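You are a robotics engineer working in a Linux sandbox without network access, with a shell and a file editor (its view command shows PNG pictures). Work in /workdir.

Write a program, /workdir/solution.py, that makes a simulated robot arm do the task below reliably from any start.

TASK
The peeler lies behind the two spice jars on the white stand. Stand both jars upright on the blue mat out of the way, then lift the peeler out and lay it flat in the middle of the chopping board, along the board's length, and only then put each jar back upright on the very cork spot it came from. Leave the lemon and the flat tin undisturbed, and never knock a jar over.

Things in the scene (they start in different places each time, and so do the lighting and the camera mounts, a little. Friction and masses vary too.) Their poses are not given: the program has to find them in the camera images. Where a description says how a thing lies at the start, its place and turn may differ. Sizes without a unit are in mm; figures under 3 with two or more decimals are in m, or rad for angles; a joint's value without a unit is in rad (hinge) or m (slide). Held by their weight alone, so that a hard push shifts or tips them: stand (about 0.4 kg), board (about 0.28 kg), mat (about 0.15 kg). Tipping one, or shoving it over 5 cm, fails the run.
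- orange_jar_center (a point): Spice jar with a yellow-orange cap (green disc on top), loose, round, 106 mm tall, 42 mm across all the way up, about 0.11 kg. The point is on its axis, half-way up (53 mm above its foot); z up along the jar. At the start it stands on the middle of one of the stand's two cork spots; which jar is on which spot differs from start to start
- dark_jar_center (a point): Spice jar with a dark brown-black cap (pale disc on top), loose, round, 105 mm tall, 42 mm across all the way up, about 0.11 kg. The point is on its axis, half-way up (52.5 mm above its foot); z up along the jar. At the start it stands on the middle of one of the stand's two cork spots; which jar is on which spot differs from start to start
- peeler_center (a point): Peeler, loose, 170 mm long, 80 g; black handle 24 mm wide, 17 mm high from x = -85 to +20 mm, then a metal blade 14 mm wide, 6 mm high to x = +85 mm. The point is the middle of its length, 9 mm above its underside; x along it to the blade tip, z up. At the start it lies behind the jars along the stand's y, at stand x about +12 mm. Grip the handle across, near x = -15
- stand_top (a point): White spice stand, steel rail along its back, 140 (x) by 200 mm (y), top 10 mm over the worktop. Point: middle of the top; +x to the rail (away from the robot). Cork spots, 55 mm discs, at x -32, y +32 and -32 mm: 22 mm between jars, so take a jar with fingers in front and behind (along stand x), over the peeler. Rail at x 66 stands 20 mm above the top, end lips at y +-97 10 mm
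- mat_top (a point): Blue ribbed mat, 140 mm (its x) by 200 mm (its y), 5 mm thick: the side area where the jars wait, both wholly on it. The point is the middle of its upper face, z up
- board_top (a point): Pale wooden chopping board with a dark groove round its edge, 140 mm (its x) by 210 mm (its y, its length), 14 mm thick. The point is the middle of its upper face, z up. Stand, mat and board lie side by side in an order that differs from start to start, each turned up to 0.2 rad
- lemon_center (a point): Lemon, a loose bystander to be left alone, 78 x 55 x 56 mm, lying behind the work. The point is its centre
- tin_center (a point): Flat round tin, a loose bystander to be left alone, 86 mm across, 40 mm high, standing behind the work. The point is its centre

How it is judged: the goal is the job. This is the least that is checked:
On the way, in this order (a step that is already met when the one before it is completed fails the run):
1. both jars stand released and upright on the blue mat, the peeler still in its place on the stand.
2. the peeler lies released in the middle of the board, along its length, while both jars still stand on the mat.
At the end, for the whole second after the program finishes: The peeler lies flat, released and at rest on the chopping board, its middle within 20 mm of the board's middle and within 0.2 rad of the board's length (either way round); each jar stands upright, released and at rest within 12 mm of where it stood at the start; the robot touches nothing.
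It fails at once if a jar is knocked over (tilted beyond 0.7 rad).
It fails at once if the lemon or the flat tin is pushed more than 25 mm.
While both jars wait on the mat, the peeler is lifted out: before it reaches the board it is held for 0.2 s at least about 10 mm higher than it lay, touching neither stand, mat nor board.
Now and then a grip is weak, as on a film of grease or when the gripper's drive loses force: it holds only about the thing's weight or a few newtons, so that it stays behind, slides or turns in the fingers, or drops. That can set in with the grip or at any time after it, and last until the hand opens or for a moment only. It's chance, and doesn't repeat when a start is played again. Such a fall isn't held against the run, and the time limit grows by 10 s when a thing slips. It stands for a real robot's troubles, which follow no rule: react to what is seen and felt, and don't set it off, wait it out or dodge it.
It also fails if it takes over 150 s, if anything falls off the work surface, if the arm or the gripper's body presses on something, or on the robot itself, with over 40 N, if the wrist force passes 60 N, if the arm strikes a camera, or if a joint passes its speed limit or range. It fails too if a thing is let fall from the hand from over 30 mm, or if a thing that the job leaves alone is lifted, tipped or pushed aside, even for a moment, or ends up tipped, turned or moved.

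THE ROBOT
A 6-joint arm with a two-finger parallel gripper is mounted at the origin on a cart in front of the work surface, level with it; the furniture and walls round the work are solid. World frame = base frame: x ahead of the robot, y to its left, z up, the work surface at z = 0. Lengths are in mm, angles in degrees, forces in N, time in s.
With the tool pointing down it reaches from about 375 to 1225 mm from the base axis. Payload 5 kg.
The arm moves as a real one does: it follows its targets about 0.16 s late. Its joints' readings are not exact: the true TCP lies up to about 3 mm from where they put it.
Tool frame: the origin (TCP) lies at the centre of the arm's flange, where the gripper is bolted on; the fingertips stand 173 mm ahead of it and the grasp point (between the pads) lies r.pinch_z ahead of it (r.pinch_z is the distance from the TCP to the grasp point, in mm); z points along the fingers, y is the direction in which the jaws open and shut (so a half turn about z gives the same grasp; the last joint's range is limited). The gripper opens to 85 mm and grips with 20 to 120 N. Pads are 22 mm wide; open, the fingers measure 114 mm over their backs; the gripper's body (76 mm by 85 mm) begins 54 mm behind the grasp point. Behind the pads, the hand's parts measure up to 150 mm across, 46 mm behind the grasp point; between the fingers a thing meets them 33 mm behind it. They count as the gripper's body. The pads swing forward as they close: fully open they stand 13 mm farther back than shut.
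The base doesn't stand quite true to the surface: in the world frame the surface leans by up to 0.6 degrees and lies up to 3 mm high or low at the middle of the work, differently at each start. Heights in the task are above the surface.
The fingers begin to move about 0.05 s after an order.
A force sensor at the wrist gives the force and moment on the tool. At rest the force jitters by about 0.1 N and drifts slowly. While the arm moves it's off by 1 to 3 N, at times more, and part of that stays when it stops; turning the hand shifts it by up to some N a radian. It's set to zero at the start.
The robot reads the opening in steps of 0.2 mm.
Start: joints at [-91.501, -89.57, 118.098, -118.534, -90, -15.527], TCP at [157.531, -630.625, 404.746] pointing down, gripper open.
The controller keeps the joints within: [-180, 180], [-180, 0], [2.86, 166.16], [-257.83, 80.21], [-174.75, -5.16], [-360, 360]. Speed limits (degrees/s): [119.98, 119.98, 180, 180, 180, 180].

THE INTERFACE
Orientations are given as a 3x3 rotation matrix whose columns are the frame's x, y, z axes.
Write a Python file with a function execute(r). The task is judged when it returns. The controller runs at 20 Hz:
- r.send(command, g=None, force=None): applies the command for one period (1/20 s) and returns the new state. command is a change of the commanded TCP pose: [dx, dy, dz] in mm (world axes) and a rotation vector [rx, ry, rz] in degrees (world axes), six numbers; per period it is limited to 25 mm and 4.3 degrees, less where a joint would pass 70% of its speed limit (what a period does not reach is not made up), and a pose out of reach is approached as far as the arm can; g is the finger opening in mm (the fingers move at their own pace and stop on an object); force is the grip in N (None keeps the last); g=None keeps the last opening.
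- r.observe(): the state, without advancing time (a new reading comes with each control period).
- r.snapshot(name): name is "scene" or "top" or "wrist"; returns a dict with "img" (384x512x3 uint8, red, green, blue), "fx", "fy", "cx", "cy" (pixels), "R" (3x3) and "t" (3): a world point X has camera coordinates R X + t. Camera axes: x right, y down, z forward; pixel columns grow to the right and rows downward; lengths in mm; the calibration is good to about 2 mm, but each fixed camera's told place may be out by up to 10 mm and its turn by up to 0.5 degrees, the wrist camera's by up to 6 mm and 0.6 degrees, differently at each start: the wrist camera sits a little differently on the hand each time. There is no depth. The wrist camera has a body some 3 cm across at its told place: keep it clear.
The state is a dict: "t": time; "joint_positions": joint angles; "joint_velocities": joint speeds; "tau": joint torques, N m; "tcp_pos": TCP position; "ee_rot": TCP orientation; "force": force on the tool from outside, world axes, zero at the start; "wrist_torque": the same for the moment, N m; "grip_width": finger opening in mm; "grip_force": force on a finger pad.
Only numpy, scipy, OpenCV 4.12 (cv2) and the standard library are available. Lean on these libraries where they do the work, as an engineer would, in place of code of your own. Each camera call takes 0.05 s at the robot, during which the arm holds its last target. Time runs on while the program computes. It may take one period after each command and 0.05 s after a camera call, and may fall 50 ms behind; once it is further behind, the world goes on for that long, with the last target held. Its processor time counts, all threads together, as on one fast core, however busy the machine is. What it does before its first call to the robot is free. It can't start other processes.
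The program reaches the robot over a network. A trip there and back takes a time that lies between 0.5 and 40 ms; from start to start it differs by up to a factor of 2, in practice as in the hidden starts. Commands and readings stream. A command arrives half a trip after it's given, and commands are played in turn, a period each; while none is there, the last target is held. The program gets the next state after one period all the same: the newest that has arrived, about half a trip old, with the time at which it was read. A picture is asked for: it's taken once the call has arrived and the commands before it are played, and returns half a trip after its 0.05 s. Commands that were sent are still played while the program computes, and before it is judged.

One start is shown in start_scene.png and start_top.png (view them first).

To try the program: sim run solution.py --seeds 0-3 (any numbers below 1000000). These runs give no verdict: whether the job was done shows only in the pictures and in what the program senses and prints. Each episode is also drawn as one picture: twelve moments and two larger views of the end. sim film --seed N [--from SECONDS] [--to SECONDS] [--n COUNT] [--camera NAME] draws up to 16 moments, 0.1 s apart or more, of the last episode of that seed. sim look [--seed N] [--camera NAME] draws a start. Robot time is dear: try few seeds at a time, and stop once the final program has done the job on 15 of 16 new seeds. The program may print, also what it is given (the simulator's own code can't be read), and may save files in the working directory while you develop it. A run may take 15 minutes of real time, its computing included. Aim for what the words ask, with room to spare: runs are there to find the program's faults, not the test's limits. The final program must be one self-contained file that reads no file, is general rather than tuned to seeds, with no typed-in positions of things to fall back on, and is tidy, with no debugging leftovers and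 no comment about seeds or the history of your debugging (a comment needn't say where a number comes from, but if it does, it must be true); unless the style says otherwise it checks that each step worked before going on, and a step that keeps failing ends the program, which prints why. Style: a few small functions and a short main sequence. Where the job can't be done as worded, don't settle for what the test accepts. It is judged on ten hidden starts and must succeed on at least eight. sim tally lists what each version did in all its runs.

View /workdir/start_scene.png

View /workdir/start_top.png

```bash
cd /workdir; ls -la; sim --help; sim run --help; sim look --help; sim film --help; python3 -V; nproc
```

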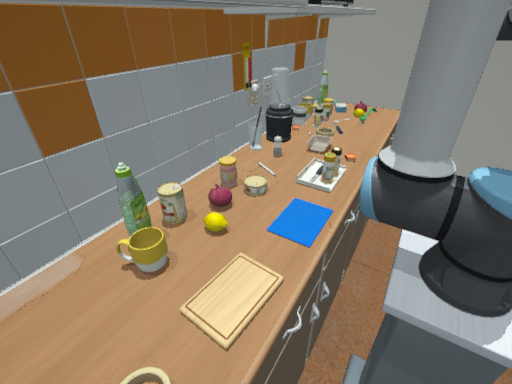

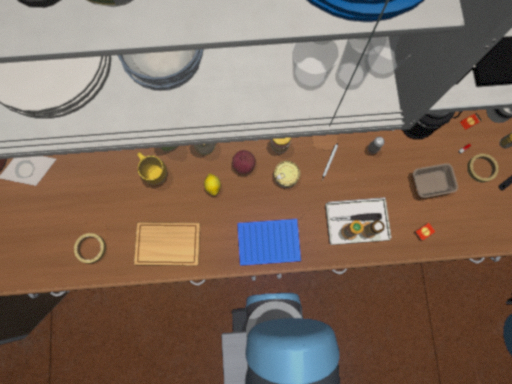

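```text
total 580
drwxr-xr-x  3 agent agent   4096 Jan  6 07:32 .
drwxr-xr-x 23 root  root    4096 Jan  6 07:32 ..
drwxr-xr-x  2 agent agent   4096 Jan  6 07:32 pics
-rw-r--r--  1 agent agent 281642 Jan  1  1970 start_scene.png
-rw-r--r--  1 agent agent 296467 Jan  1  1970 start_top.png
usage: sim [-h] {run,look,film,tally} ...

positional arguments:
  {run,look,film,tally}

options:
  -h, --help            show this help message and exit
usage: sim run [-h] [--seeds SEEDS] [--film] program

positional arguments:
  program

options:
  -h, --help     show this help message and exit
  --seeds SEEDS
  --film
usage: sim look [-h] [--seed SEED] [--camera CAMERA]

options:
  -h, --help       show this help message and exit
  --seed SEED
  --camera CAMERA
usage: sim film [-h] [--seed SEED] [--from START] [--to STOP] [--n N]
                [--camera CAMERA]

options:
  -h, --help       show this help message and exit
  --seed SEED
  --from START
  --to STOP
  --n N
  --camera CAMERA
Python 3.13.15
4
```

```bash
cd /workdir; for s in 0 1 2 3 4 5; do sim look --seed $s --camera top; done; sim look --seed 0 --camera wrist; sim look --seed 1; ls pics; python3 -c "import cv2,scipy,numpy;print(cv2.__version__,scipy.__version__,numpy.__version__)"; python3 -c "import matplotlib"; sim tally
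```

```text
picture: /workdir/pics/look_1.png
picture: /workdir/pics/look_2.png
picture: /workdir/pics/look_3.png
picture: /workdir/pics/look_4.png
picture: /workdir/pics/look_5.png
picture: /workdir/pics/look_6.png
picture: /workdir/pics/look_7.png
picture: /workdir/pics/look_8.png
look_1.png
look_2.png
look_3.png
look_4.png
look_5.png
look_6.png
look_7.png
look_8.png
4.12.0 1.16.1 2.3.5
no runs yet
Traceback (most recent call last):
  File "<string>", line 1, in <module>
    import matplotlib
ModuleNotFoundError: No module named 'matplotlib'
```

```bash
cd /workdir; cat > mont.py <<'E'
import sys,cv2,numpy as np
out,cols,sc=sys.argv[1],int(sys.argv[2]),float(sys.argv[3])
ims=[cv2.imread(f) for f in sys.argv[4:]]
ims=[cv2.resize(i,None,fx=sc,fy=sc,interpolation=cv2.INTER_CUBIC) for i in ims]
while len(ims)%cols: ims.append(ims[0]*0)
cv2.imwrite(out,np.vstack([np.hstack(ims[i:i+cols]) for i in range(0,len(ims),cols)]))
E
python3 -c "import cv2;print(cv2.imread('pics/look_1.png').shape)"; python3 mont.py m.png 3 1 pics/look_[1-8].png
```

View /workdir/m.png

```text
(384, 512, 3)
```

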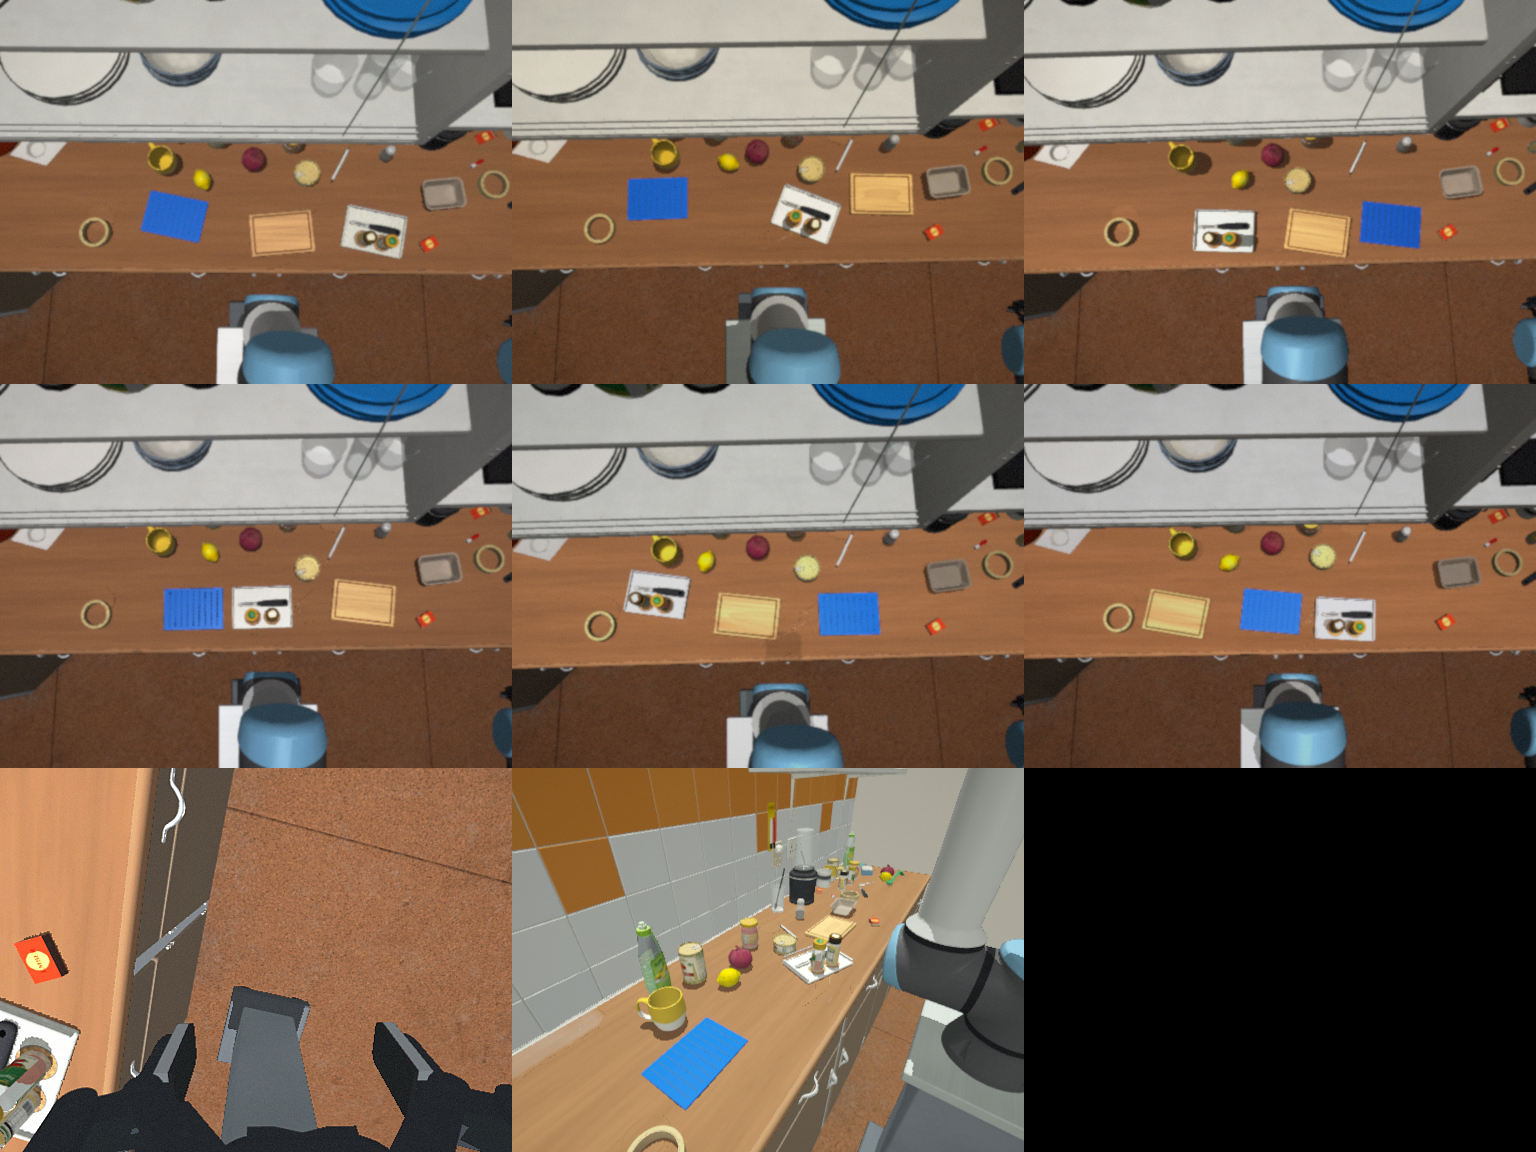

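```bash
cd /workdir; mkdir -p d; cat > probe.py <<'E'
import numpy as np,pickle,time
np.set_printoptions(precision=3,suppress=True)
def execute(r):
    s=r.observe(); print(s, r.pinch_z, [a for a in dir(r) if a[0]!='_'])
    o={}
    for n in ('scene','top','wrist'):
        c=r.snapshot(n); o[n]=c
        print(n,{k:v for k,v in c.items() if k!='img'}, -np.array(c['R']).T@c['t'])
    R=np.array(s['ee_rot']);c=o['wrist']
    print(R.T@(-np.array(c['R']).T@c['t']-s['tcp_pos']), R.T@np.array(c['R']).T)
    pickle.dump(o,open('d/p0.pkl','wb'))
E
sim run probe.py --seeds 0; ls d pics
```

```text
seed 0: ran (1.57 s)
  peaks (forces smoothed over 0.04 s; joint_speed as a share of its limit): {'wrist_N': 0.03, 'joint_speed': 0.0}
  printed:
    {'t': 0.0, 'joint_positions': array([ -91.501,  -89.571,  118.098, -118.533,  -90.   ,  -15.528]), 'joint_velocities': array([-0.012, -0.004, -0.064, -0.031, -0.035, -0.005]), 'tau': array([ -0.159, -42.045, -41.536,  -4.132,  -0.006,   0.002]), 'tcp_pos': array([ 157.529, -630.623,  404.744]), 'ee_rot': array([[ 0.242, -0.97 , -0.   ],
           [-0.97 , -0.242, -0.   ],
           [ 0.   ,  0.   , -1.   ]]), 'force': array([0., 0., 0.]), 'wrist_torque': array([-0., -0.,  0.]), 'grip_force': 0.0, 'grip_width': 85.47} 154.70000000000002 ['IKError', 'observe', 'pinch_z', 'send', 'snapshot']
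    scene {'fx': 272.91606341816754, 'fy': 272.91606341816754, 'cx': 256.70866107902367, 'cy': 188.16730627222435, 'R': array([[-0.853, -0.521, -0.024],
           [-0.271,  0.483, -0.833],
           [ 0.445, -0.704, -0.553]]), 't': array([471.589, 209.414, 640.8  ])} [174.028 595.539 540.298]
    top {'fx': 407.672015472145, 'fy': 407.672015472145, 'cx': 258.76275103914276, 'cy': 190.2669159784421, 'R': array([[-0.   , -1.   , -0.003],
           [-0.983,  0.001, -0.186],
           [ 0.186,  0.003, -0.983]]), 't': array([  29.925,  592.243, 1278.473])} [ 344.575   25.06  1366.302]
    wrist {'fx': 306.7392290392129, 'fy': 306.7392290392129, 'cx': 262.2642007621252, 'cy': 188.66878594527313, 'R': array([[-0.97 , -0.242,  0.   ],
           [-0.23 ,  0.922,  0.311],
           [-0.076,  0.302, -0.95 ]]), 't': array([  8.798, 575.658, 583.223])} [ 184.864 -704.864  374.968]
    [78.65  -8.527 29.783] [[-0.001 -0.95  -0.311]
     [ 1.    -0.001  0.   ]
     [-0.    -0.311  0.95 ]]
1 run
d:
p0.pkl

pics:
look_1.png
look_2.png
look_3.png
look_4.png
look_5.png
look_6.png
look_7.png
look_8.png
```

```bash
cd /workdir; python3 -c "
import pickle,cv2,numpy as np
o=pickle.load(open('d/p0.pkl','rb'))
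a=cv2.resize(o['scene']['img'][:130,100:420,::-1],None,fx=4,fy=4,interpolation=cv2.INTER_CUBIC)
b=cv2.resize(o['top']['img'][100:290,120:440,::-1],None,fx=4,fy=4,interpolation=cv2.INTER_CUBIC)
cv2.imwrite('m.png',np.vstack([a,b]))
"
```

View /workdir/m.png

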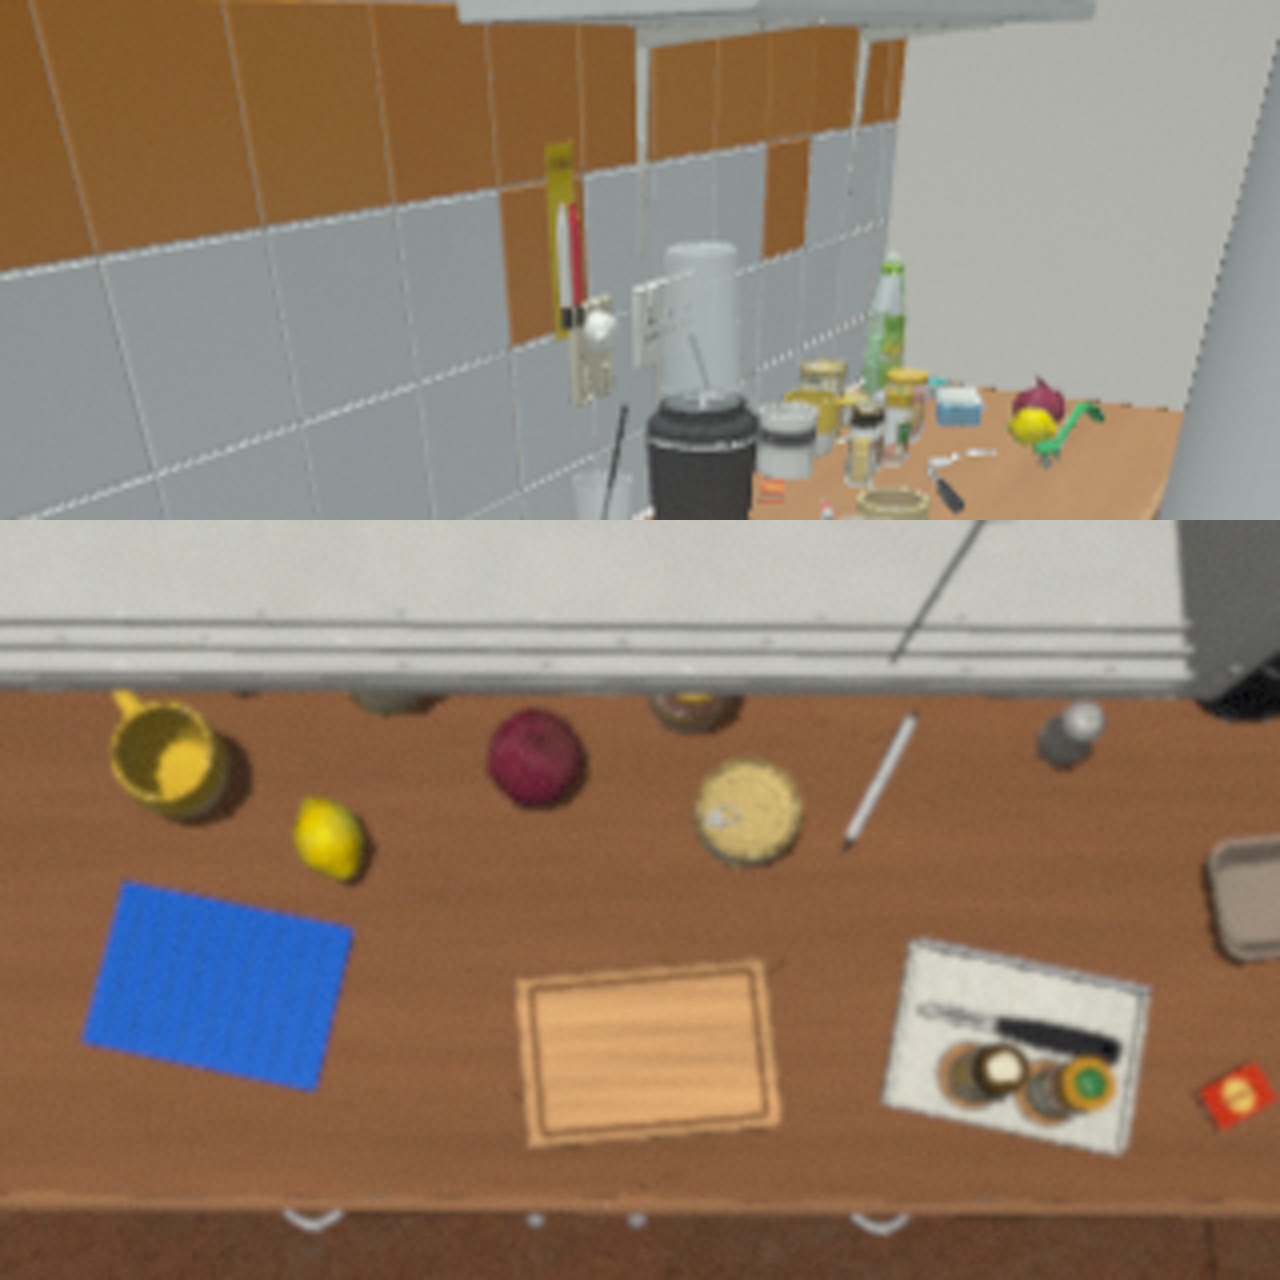

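```bash
cd /workdir; mkdir -p tops; for s in $(seq 0 29); do f=$(sim look --seed $s --camera top | awk '{print $2}'); mv $f tops/$s.png; done
cat > t1.py <<'E'
import pickle,cv2,numpy as np
c=pickle.load(open('d/p0.pkl','rb'))['top']
ims=[]
for s in range(30):
    im=cv2.imread(f'tops/{s}.png'); ims.append(im[130:280,70:470])
cv2.imwrite('m.png',np.vstack([np.hstack(ims[i:i+4]) for i in range(0,28,4)]))
E
python3 t1.py
```

View /workdir/m.png

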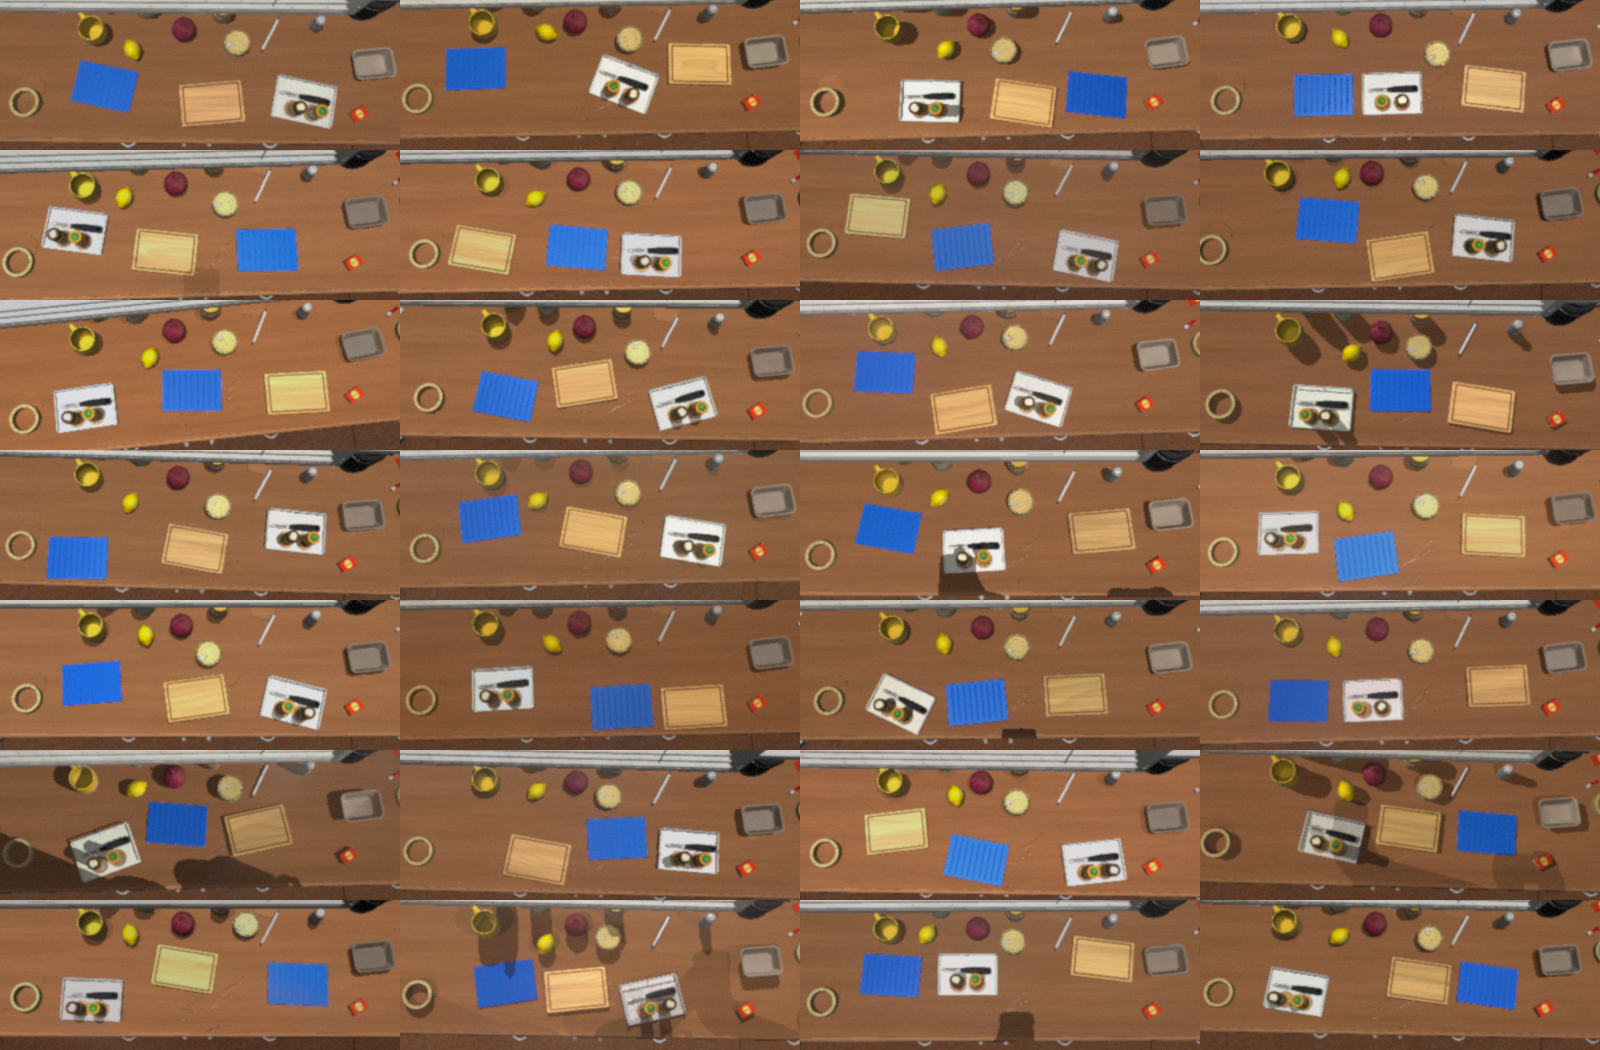

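```bash
cd /workdir; cat > lib0.py <<'E'
import cv2, numpy as np
from scipy.spatial.transform import Rotation
BASES = {"stand": (140, 200, 10), "mat": (140, 200, 5), "board": (140, 210, 14)}
def plan_view(shot, centre, half, z, step):
    K = np.array([[shot["fx"], 0, shot["cx"]], [0, shot["fy"], shot["cy"]], [0, 0, 1]])
    corner = np.array([centre[0]-half[0], centre[1]-half[1], z])
    R=shot["R"]
    H = K @ np.column_stack([R[:,0]*step, R[:,1]*step, R@corner+shot["t"]])
    size=(int(2*half[0]/step)+1,int(2*half[1]/step)+1)
    return cv2.warpPerspective(shot["img"],H,size,flags=cv2.INTER_LINEAR|cv2.WARP_INVERSE_MAP), corner[:2]
def base_mask(name,img):
    R,G,B=cv2.split(img.astype(np.float32)+1)
    lit=img.max(2)>45
    if name=="mat": return lit&(B>1.5*R)
    if name=="stand": return lit&(img.min(2)>0.75*img.max(2))
    wood=lit&(R>1.5*B)
    return lit&(G/R>np.median((G/R)[wood])+0.06)&(B<0.85*G)
def fit_rect(mask,size,step,angles):
    best=(-9,)
    n=int(np.hypot(*size)/2/step+20/step)
    y,x=np.mgrid[-n:n+1,-n:n+1]*step
    for a in angles:
        d=np.maximum(abs(x*np.cos(a)+y*np.sin(a))-size[0]/2,abs(y*np.cos(a)-x*np.sin(a))-size[1]/2)
        i=(d<0)&(d>-20);o=(d>0)&(d<12)
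        k=(i/i.sum()-o/o.sum()).astype(np.float32)
        _,s,_,p=cv2.minMaxLoc(cv2.filter2D(mask.astype(np.float32),-1,k,borderType=cv2.BORDER_CONSTANT))
        best=max(best,(s,p,a))
    return best
def find_top(c,name):
    img,o=plan_view(c,(550,0),(250,650),BASES[name][2],3)
    s,p,a=fit_rect(base_mask(name,img),BASES[name][:2],3,np.radians(np.arange(-36,37,3)))
    return s,o+3*np.array(p),a
E
cat > t1.py <<'E'
import pickle,time
from lib0 import *
c=pickle.load(open('d/p0.pkl','rb'))['top']
for s in range(30):
    c['img']=cv2.imread(f'tops/{s}.png')[:,:,::-1].copy();t=time.time()
    print(s,[(n,round(q[0],2),q[1].tolist(),round(np.degrees(q[2]))) for n in BASES for q in [find_top(c,n)]],round(time.time()-t,2))
E
python3 t1.py
```

```text
0 [('stand', 0.78, [462, -353], -12), ('mat', 0.92, [516, 316], -12), ('board', 0.53, [456, -44], 6)] 0.3
1 [('stand', 0.79, [522, -86], -21), ('mat', 0.92, [576, 415], 3), ('board', 0.93, [588, -341], 0)] 0.28
2 [('stand', 0.88, [465, 226], 0), ('mat', 0.92, [486, -329], -6), ('board', 0.91, [459, -86], -9)] 0.29
3 [('stand', 0.85, [492, 22], 0), ('mat', 0.92, [486, 250], 3), ('board', 0.91, [507, -317], -6)] 0.29
4 [('stand', 0.74, [534, 415], -9), ('mat', 0.94, [468, -230], 0), ('board', 0.91, [462, 109], -6)] 0.28
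5 [('stand', 0.89, [453, -176], -3), ('mat', 0.89, [477, 70], -6), ('board', 0.92, [471, 385], -9)] 0.28
6 [('stand', 0.89, [450, -290], -12), ('mat', 0.91, [480, 118], 6), ('board', 0.9, [582, 406], -6)] 0.28
7 [('stand', 0.81, [507, -284], -6), ('mat', 0.87, [570, 238], -3), ('board', 0.86, [447, -5], 9)] 0.3
8 [('stand', 0.85, [444, 373], 9), ('mat', 0.91, [501, 19], 0), ('board', 0.93, [492, -329], 3)] 0.3
9 [('stand', 0.87, [456, -281], 15), ('mat', 0.88, [483, 310], -12), ('board', 0.81, [522, 46], 9)] 0.33
10 [('stand', 0.89, [474, -134], -18), ('mat', 0.91, [564, 382], -3), ('board', 0.7, [438, 115], 9)] 0.33
11 [('stand', 0.77, [441, 253], -3), ('mat', 0.98, [501, -8], 0), ('board', 0.84, [444, -275], -9)] 0.33
12 [('stand', 0.87, [531, -326], -6), ('mat', 0.91, [441, 400], 0), ('board', 0.89, [471, 10], -12)] 0.31
13 [('stand', 0.71, [498, -314], -9), ('mat', 0.96, [576, 367], 9), ('board', 0.64, [528, 16], -12)] 0.35
14 [('stand', 0.78, [465, 82], 3), ('mat', 0.91, [543, 370], -9), ('board', 0.91, [531, -344], 6)] 0.32
15 [('stand', 0.82, [525, 367], 0), ('mat', 0.93, [447, 106], 9), ('board', 0.87, [516, -317], -3)] 0.32
16 [('stand', 0.86, [459, -317], -15), ('mat', 0.91, [525, 358], 6), ('board', 0.94, [474, 7], 9)] 0.35
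17 [('stand', 0.78, [504, 319], 3), ('mat', 0.95, [447, -77], 3), ('board', 0.79, [444, -314], 3)] 0.33
18 [('stand', 0.85, [456, 325], -27), ('mat', 0.92, [462, 70], 6), ('board', 0.93, [486, -257], 3)] 0.31
19 [('stand', 0.9, [468, 85], 3), ('mat', 0.87, [465, 331], 0), ('board', 0.56, [516, -332], 0)] 0.32
20 [('stand', 0.76, [462, 307], 21), ('mat', 0.91, [555, 73], -3), ('board', 0.91, [534, -200], 12)] 0.33
21 [('stand', 0.88, [465, -299], -6), ('mat', 0.9, [507, -62], 3), ('board', 0.63, [435, 199], -9)] 0.33
22 [('stand', 0.89, [426, -317], 6), ('mat', 0.89, [435, 73], -12), ('board', 0.93, [531, 340], 6)] 0.3
23 [('stand', 0.86, [513, 220], -12), ('mat', 0.89, [525, -299], -6), ('board', 0.93, [540, -35], -9)] 0.32
24 [('stand', 0.84, [468, 355], 0), ('mat', 0.95, [522, -335], -3), ('board', 0.84, [573, 46], -9)] 0.32
25 [('stand', 0.9, [471, -179], 12), ('mat', 0.94, [525, 313], 9), ('board', 0.63, [504, 70], 6)] 0.32
26 [('stand', 0.8, [555, 103], 0), ('mat', 0.92, [552, 361], -3), ('board', 0.92, [606, -353], -6)] 0.29
27 [('stand', 0.86, [495, 340], -9), ('mat', 0.88, [519, -299], -9), ('board', 0.89, [531, -71], -9)] 0.3
28 [('stand', 0.8, [507, 37], -21), ('mat', 0.95, [522, 346], 9), ('board', 0.93, [540, -326], 12)] 0.32
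29 [('stand', 0.89, [474, 274], -15), ('mat', 0.93, [558, -368], 3), ('board', 0.89, [459, -95], -3)] 0.31
```

```bash
cd /workdir; cat lib0.py > probe.py; cat >> probe.py <<'E'
import pickle,os
np.set_printoptions(precision=2,suppress=True)
def rot(yaw):
    c,s=np.cos(yaw),np.sin(yaw); return np.array([[c,s,0],[s,-c,0],[0,0,-1.]])
class A:
    def __init__(s,r):
        s.r=r;o=r.observe();s.p=np.array(o['tcp_pos']);R=o['ee_rot'];s.yaw=np.arctan2(R[1,0],R[0,0])
    def step(s,p,yaw,g=None):
        o=s.r.send([*(p-s.p),0,0,np.degrees(yaw-s.yaw)],g);s.p=p;s.yaw=yaw;return o
    def move(s,p,yaw,g=None):
        p=np.array(p,float);p0,y0=s.p,s.yaw
        n=int(max(np.linalg.norm(p-p0)/20,abs(np.degrees(yaw-y0))/4,4)*1.57)+1
        for i in range(1,n+1):
            f=(1-np.cos(np.pi*i/n))/2; s.step(p0+f*(p-p0),y0+f*(yaw-y0),g)
        for i in range(8): o=s.step(s.p,s.yaw)
        print(round(o['t'],2),o['tcp_pos']-p,o['joint_positions'],o['force'])
def execute(r):
    D={};c=D['top']=r.snapshot('top')
    a=A(r);B={n:find_top(c,n) for n in BASES}; D['B']=B; print(B)
    def snap(k): D[k]=r.snapshot('wrist');D[k]['st']=r.observe()
    for n in sorted(B,key=lambda n:B[n][1][1]):
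        _,p,t=B[n]
        if n=='stand':
            q=p-32*np.array([np.cos(t),np.sin(t)])
            for k,y in enumerate((-np.pi/2,0,np.pi/2)):
                a.move([*q,340],t+y);snap(n+str(k))
        else:
            a.move([p[0]-20,p[1],340],0);snap(n)
    k=len(os.listdir('d'))
    if k==1:
        _,p,t=B['board']
        a.move([*p,340],-np.pi/2,45);a.move([*p,205],-np.pi/2)
        f0=r.observe()['force'];hit=None
        for i in range(100):
            o=a.step(a.p-[0,0,.5],a.yaw);print(i,a.p[2],o['tcp_pos'],o['force']-f0,o['grip_width'])
            if (o['force']-f0)[2]>3:break
        for i in range(8):
            o=a.step(a.p,a.yaw);print(i,a.p[2],o['tcp_pos'],o['force']-f0,o['grip_width'])
        a.move(a.p+[0,0,50],a.yaw)
    pickle.dump(D,open(f'd/s{k}.pkl','wb'))
E
sim run probe.py --seeds 0; sim run probe.py --seeds 20;sim run probe.py --seeds 25; ls d pics
```

```text
seed 0: stopped at 16.35 s: the force at the wrist passed 60 N (16.35 s, 0.31 s of it while the program computed)
  peaks (forces smoothed over 0.04 s; joint_speed as a share of its limit): {'wrist_N': 60.11, 'joint_speed': 0.59}
  printed:
    {'stand': (0.7803359031677246, array([ 462, -353]), np.float64(-0.20943951023931956)), 'mat': (0.9209765791893005, array([516, 316]), np.float64(-0.20943951023931956)), 'board': (0.5214401483535767, array([456, -44]), np.float64(0.10471975511965978))}
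    2.38 [-0.1  -0.1   0.02] [ -57.17  -95.44  131.32 -125.88  -90.     44.81] [-0.12 -0.04 -0.38]
    4.68 [-0.  0.  0.] [ -57.16  -95.43  131.32 -125.89  -90.    -45.12] [-0.88 -0.31  0.15]
    6.97 [ 0. -0. -0.] [ -57.16  -95.43  131.32 -125.88  -89.99 -135.12] [-0.68 -0.63 -0.07]
    9.02 [ 0.   -0.12  0.  ] [ -29.17 -109.2   141.29 -122.1   -90.    -29.22] [-0.73 -0.35  0.13]
    10.96 [-0.03 -0.17 -0.01] [  15.28  -91.79  127.98 -126.2   -90.     15.27] [-0.55 -0.17 -0.17]
    13.26 [ 0.02  0.11 -0.  ] [ -27.82 -106.52  139.66 -123.14  -90.01   62.15] [ 0.11  0.16 -0.05]
    14.21 [-0.01 -0.01  0.31] [ -27.83  -91.66  147.38 -145.71  -90.01   62.17] [0.12 0.09 0.2 ]
    0 204.5 [456.   -44.   205.16] [-0.16 -0.05 -0.17] 45.045
    1 204.0 [456.   -44.   205.07] [-0.11  0.03  0.03] 45.045
    2 203.5 [456.01 -44.   204.93] [-0.18 -0.06 -0.05] 45.045
    3 203.0 [456.01 -44.   204.66] [-0.02 -0.1   0.05] 45.045
    4 202.5 [456.01 -44.   204.29] [-0.02 -0.21 -0.11] 45.045
    5 202.0 [456.01 -44.   203.86] [-0.03  0.04  0.27] 45.045
    6 201.5 [456.01 -44.   203.4 ] [-0.1  -0.24 -0.05] 45.045
    7 201.0 [456.01 -44.   202.92] [-0.08 -0.25 -0.04] 45.045
    8 200.5 [456.   -44.   202.43] [-0.26 -0.12 -0.3 ] 45.045
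    9 200.0 [456.   -44.   201.93] [-0.06 -0.02 -0.23] 45.045
    10 199.5 [456.   -44.   201.43] [-0.07 -0.04 -0.2 ] 45.045
    11 199.0 [456.   -44.   200.93] [0.16 0.18 0.08] 45.045
    12 198.5 [456.   -44.   200.44] [-0.23 -0.18 -0.29] 45.045
    13 198.0 [456.   -44.   199.94] [-0.19 -0.21 -0.3 ] 45.045
    14 197.5 [456.   -44.   199.43] [-0.12  0.04 -0.04] 45.045
    15 197.0 [456.   -44.   198.94] [-0.31 -0.1  -0.14] 45.045
    16 196.5 [456.   -44.   198.44] [-0.21  0.18  0.09] 45.045
    17 196.0 [456.   -44.   197.94] [-0.2   0.16  0.08] 45.045
    18 195.5 [456.   -44.   197.44] [-0.42  0.03 -0.15] 45.045
    19 195.0 [456.   -44.   196.94] [-0.28 -0.19  0.04] 45.045
    20 194.5 [456.   -44.   196.44] [-0.23 -0.12 -0.08] 45.045
    21 194.0 [456.   -44.   195.94] [-0.23 -0.14 -0.17] 45.045
    22 193.5 [456.   -44.   195.44] [ 0.02 -0.28 -0.27] 45.045
    23 193.0 [456.   -44.   194.94] [-0.1  -0.3   0.11] 45.045
    24 192.5 [456.   -44.   194.44] [-0.    0.16  0.08] 45.045
    25 192.0 [456.   -44.   193.94] [-0.22 -0.19 -0.15] 45.045
    26 191.5 [456.   -44.   193.44] [-0.16 -0.5  -0.15] 45.045
    27 191.0 [456.   -44.   192.94] [ 0.08 -0.18 -0.13] 45.045
    28 190.5 [456.01 -44.   192.44] [ 0.46 -0.14 -0.42] 45.045
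    29 190.0 [456.   -44.   191.94] [0.4  0.17 0.16] 45.045
    30 189.5 [456.   -44.   191.44] [ 0.52  0.12 -0.12] 45.045
    31 189.0 [456.   -44.   190.94] [ 0.01 -0.04 -0.11] 45.045
    32 188.5 [456.   -44.   190.44] [-0.06  0.1  -0.24] 45.045
    33 188.0 [456.   -44.   189.94] [-0.06  0.43 -0.3 ] 45.045
    34 187.5 [456.   -44.   189.43] [-0.05  0.28 -0.21] 45.045
    35 187.0 [456.   -44.   188.94] [-0.23  0.25  0.15] 45.045
    36 186.5 [456.   -44.   188.44] [ 0.19 -0.01 -0.09] 45.045
    37 186.0 [456.02 -44.01 187.96] [-5.66  2.85 16.86] 45.045
    0 186.0 [456.28 -44.13 187.82] [-8.69  4.33 32.85] 45.045
    1 186.0 [456.56 -44.26 187.7 ] [-11.94   5.62  46.43] 45.045
    2 186.0 [456.79 -44.37 187.64] [-13.68   6.73  54.27] 45.045
    3 186.0 [456.93 -44.44 187.61] [-14.79   6.92  58.16] 45.045
seed 0 drawn, picture: /workdir/pics/film_2_0.png
1 run
seed 20: ran (20.57 s, 0.31 s of it while the program computed)
  peaks (forces smoothed over 0.04 s; joint_speed as a share of its limit): {'wrist_N': 43.18, 'joint_speed': 0.59}
  printed:
    {'stand': (0.75682133436203, array([444, 274]), np.float64(0.3141592653589793)), 'mat': (0.9385616183280945, array([537,  34]), np.float64(-0.10471975511965978)), 'board': (0.8622404932975769, array([ 513, -239]), np.float64(0.20943951023931956))}
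    2.83 [-0.07 -0.08  0.01] [ -44.39  -95.95  131.77 -125.82  -90.    -44.38] [-0.2  -0.23  0.11]
    4.41 [-0.02 -0.19 -0.  ] [ -15.88  -99.23  134.48 -125.25  -90.    -15.89] [-0.24 -0.19  0.48]
    6.34 [ 0.04 -0.09 -0.  ] [  11.78 -102.44  136.89 -124.46  -90.01   83.74] [-0.14 -0.02  0.35]
    8.62 [0. 0. 0.] [  11.8  -102.43  136.89 -124.46  -90.     -6.17] [-0.13 -0.57  0.05]
    10.91 [ 0.  0. -0.] [  11.79 -102.43  136.89 -124.46  -89.99  -96.18] [ 0.14 -0.75  0.06]
    15.29 [-0.01  0.03 -0.  ] [ -42.88  -94.04  130.08 -126.04  -90.01   47.1 ] [0.23 0.06 0.09]
    16.24 [-0.01  0.01  0.27] [ -42.89  -81.72  136.38 -144.64  -90.01   47.12] [ 0.18  0.24 -0.14]
    0 204.5 [ 512.99 -239.    205.14] [ 0.07 -0.18  0.03] 45.045
    1 204.0 [ 513.   -239.    205.06] [-0.01 -0.16  0.16] 45.045
    2 203.5 [ 513.01 -239.    204.9 ] [ 0.04 -0.29  0.23] 45.045
    3 203.0 [ 513.01 -239.01  204.61] [-0.13 -0.3   0.26] 45.045
    4 202.5 [ 513.01 -239.    204.23] [-0.05 -0.37  0.24] 45.045
    5 202.0 [ 513.01 -239.    203.79] [ 0.05 -0.38  0.3 ] 45.045
    6 201.5 [ 513.01 -239.    203.32] [-0.   -0.55  0.24] 45.045
    7 201.0 [ 513.   -239.    202.84] [0.23 0.09 0.4 ] 45.045
    8 200.5 [ 513.   -239.    202.34] [-0.05  0.11  0.08] 45.045
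    9 200.0 [ 513.   -239.    201.85] [-0.04  0.11  0.18] 45.045
    10 199.5 [ 513.   -239.    201.35] [ 0.09 -0.03  0.28] 45.045
    11 199.0 [ 513.   -239.    200.85] [ 0.01 -0.41  0.05] 45.045
    12 198.5 [ 513.   -239.    200.35] [ 0.01 -0.3   0.  ] 45.045
    13 198.0 [ 513.   -239.    199.86] [ 0.15 -0.25 -0.09] 45.045
    14 197.5 [ 513.   -239.    199.36] [ 0.33 -0.28  0.31] 45.045
    15 197.0 [ 513.   -239.    198.85] [-0.01  0.11  0.47] 45.045
    16 196.5 [ 513.   -239.    198.35] [-0.21  0.14  0.02] 45.045
    17 196.0 [ 513.   -239.    197.85] [-0.08 -0.21  0.19] 45.045
    18 195.5 [ 513.   -239.    197.36] [-0.04 -0.26  0.29] 45.045
    19 195.0 [ 513.   -239.    196.86] [ 0.13 -0.17  0.23] 45.045
    20 194.5 [ 513.   -239.    196.35] [-0.13 -0.4   0.31] 45.045
    21 194.0 [ 513.   -239.    195.86] [ 0.07 -0.31  0.46] 45.045
    22 193.5 [ 513.   -239.    195.36] [-0.11 -0.31  0.31] 45.045
    23 193.0 [ 513.   -239.    194.86] [-0.13 -0.26  0.27] 45.045
    24 192.5 [ 513.   -239.    194.35] [ 0.04 -0.25  0.13] 45.045
    25 192.0 [ 513.   -239.    193.85] [-0.1  -0.05  0.36] 45.045
    26 191.5 [ 513.   -239.    193.36] [ 0.07 -0.04  0.12] 45.045
    27 191.0 [ 513.   -239.    192.85] [ 0.09 -0.16  0.29] 45.045
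    28 190.5 [ 513.   -239.    192.35] [ 0.06 -0.06  0.29] 45.045
    29 190.0 [ 513.   -239.    191.85] [-0.05 -0.35  0.34] 45.045
    30 189.5 [ 513.   -239.    191.35] [ 0.01 -0.2   0.28] 45.045
    31 189.0 [ 513.   -239.    190.85] [ 0.03 -0.2  -0.03] 45.045
    32 188.5 [ 513.   -239.    190.36] [ 0.23 -0.39 -0.04] 45.045
    33 188.0 [ 513.   -239.    189.86] [ 0.   -0.24  0.16] 45.045
    34 187.5 [ 513.   -239.    189.36] [ 0.06 -0.18  0.16] 45.045
    35 187.0 [ 513.   -239.    188.86] [-0.18 -0.36  0.12] 45.045
    36 186.5 [ 513.01 -239.    188.36] [-1.23  1.24  7.92] 45.045
    0 186.5 [ 513.15 -239.09  188.14] [-5.79  4.74 21.68] 45.045
    1 186.5 [ 513.32 -239.22  188.  ] [-7.98  6.41 30.31] 45.045
    2 186.5 [ 513.46 -239.33  187.94] [-9.07  7.76 36.69] 45.045
    3 186.5 [ 513.55 -239.4   187.92] [-9.71  8.14 38.91] 45.045
    4 186.5 [ 513.6  -239.43  187.91] [-9.94  8.42 40.18] 45.045
    5 186.5 [ 513.62 -239.45  187.91] [-10.3    8.41  40.58] 45.045
    6 186.5 [ 513.63 -239.46  187.91] [-10.44   8.64  41.12] 45.045
    7 186.5 [ 513.64 -239.47  187.91] [-10.28   8.55  41.27] 45.045
    19.24 [ 0.03 -0.02 -0.2 ] [ -42.88  -85.02  135.24 -140.24  -90.01   47.12] [ 0.41  0.17 -0.25]
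seed 20 drawn, picture: /workdir/pics/film_3_20.png
1 run
seed 25: ran (12.77 s, 0.3 s of it while the program computed)
  peaks (forces smoothed over 0.04 s; joint_speed as a share of its limit): {'wrist_N': 1.67, 'joint_speed': 0.57}
  printed:
    {'stand': (0.8396544456481934, array([ 444, -215]), np.float64(0.2617993877991494)), 'mat': (0.9286947250366211, array([486, 280]), np.float64(0.15707963267948966)), 'board': (0.6325852274894714, array([471,  40]), np.float64(0.10471975511965978))}
    2.73 [-0.07 -0.1   0.02] [ -50.16 -105.05  138.7  -123.66  -90.     24.84] [-0.27 -0.17  0.13]
    5.03 [ 0. -0. -0.] [ -50.14 -105.05  138.7  -123.66  -90.    -65.11] [-0.37  0.13  0.3 ]
    7.32 [-0.  0. -0.] [ -50.14 -105.05  138.7  -123.65  -90.   -155.11] [-0.03  0.31  0.62]
    9.91 [-0.01 -0.06 -0.  ] [ -17.54 -107.23  140.11 -122.88  -90.    -17.57] [-0.13 -0.    0.13]
    11.35 [-0.02 -0.26 -0.01] [  12.31  -96.42  132.17 -125.76  -90.     12.3 ] [-0.27  0.28  0.15]
seed 25 drawn, picture: /workdir/pics/film_4_25.png
1 run
d:
p0.pkl
s1.pkl
s2.pkl

pics:
film_2_0.png
film_3_20.png
film_4_25.png
look_1.png
look_2.png
look_3.png
look_4.png
look_5.png
look_6.png
look_7.png
look_8.png
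```

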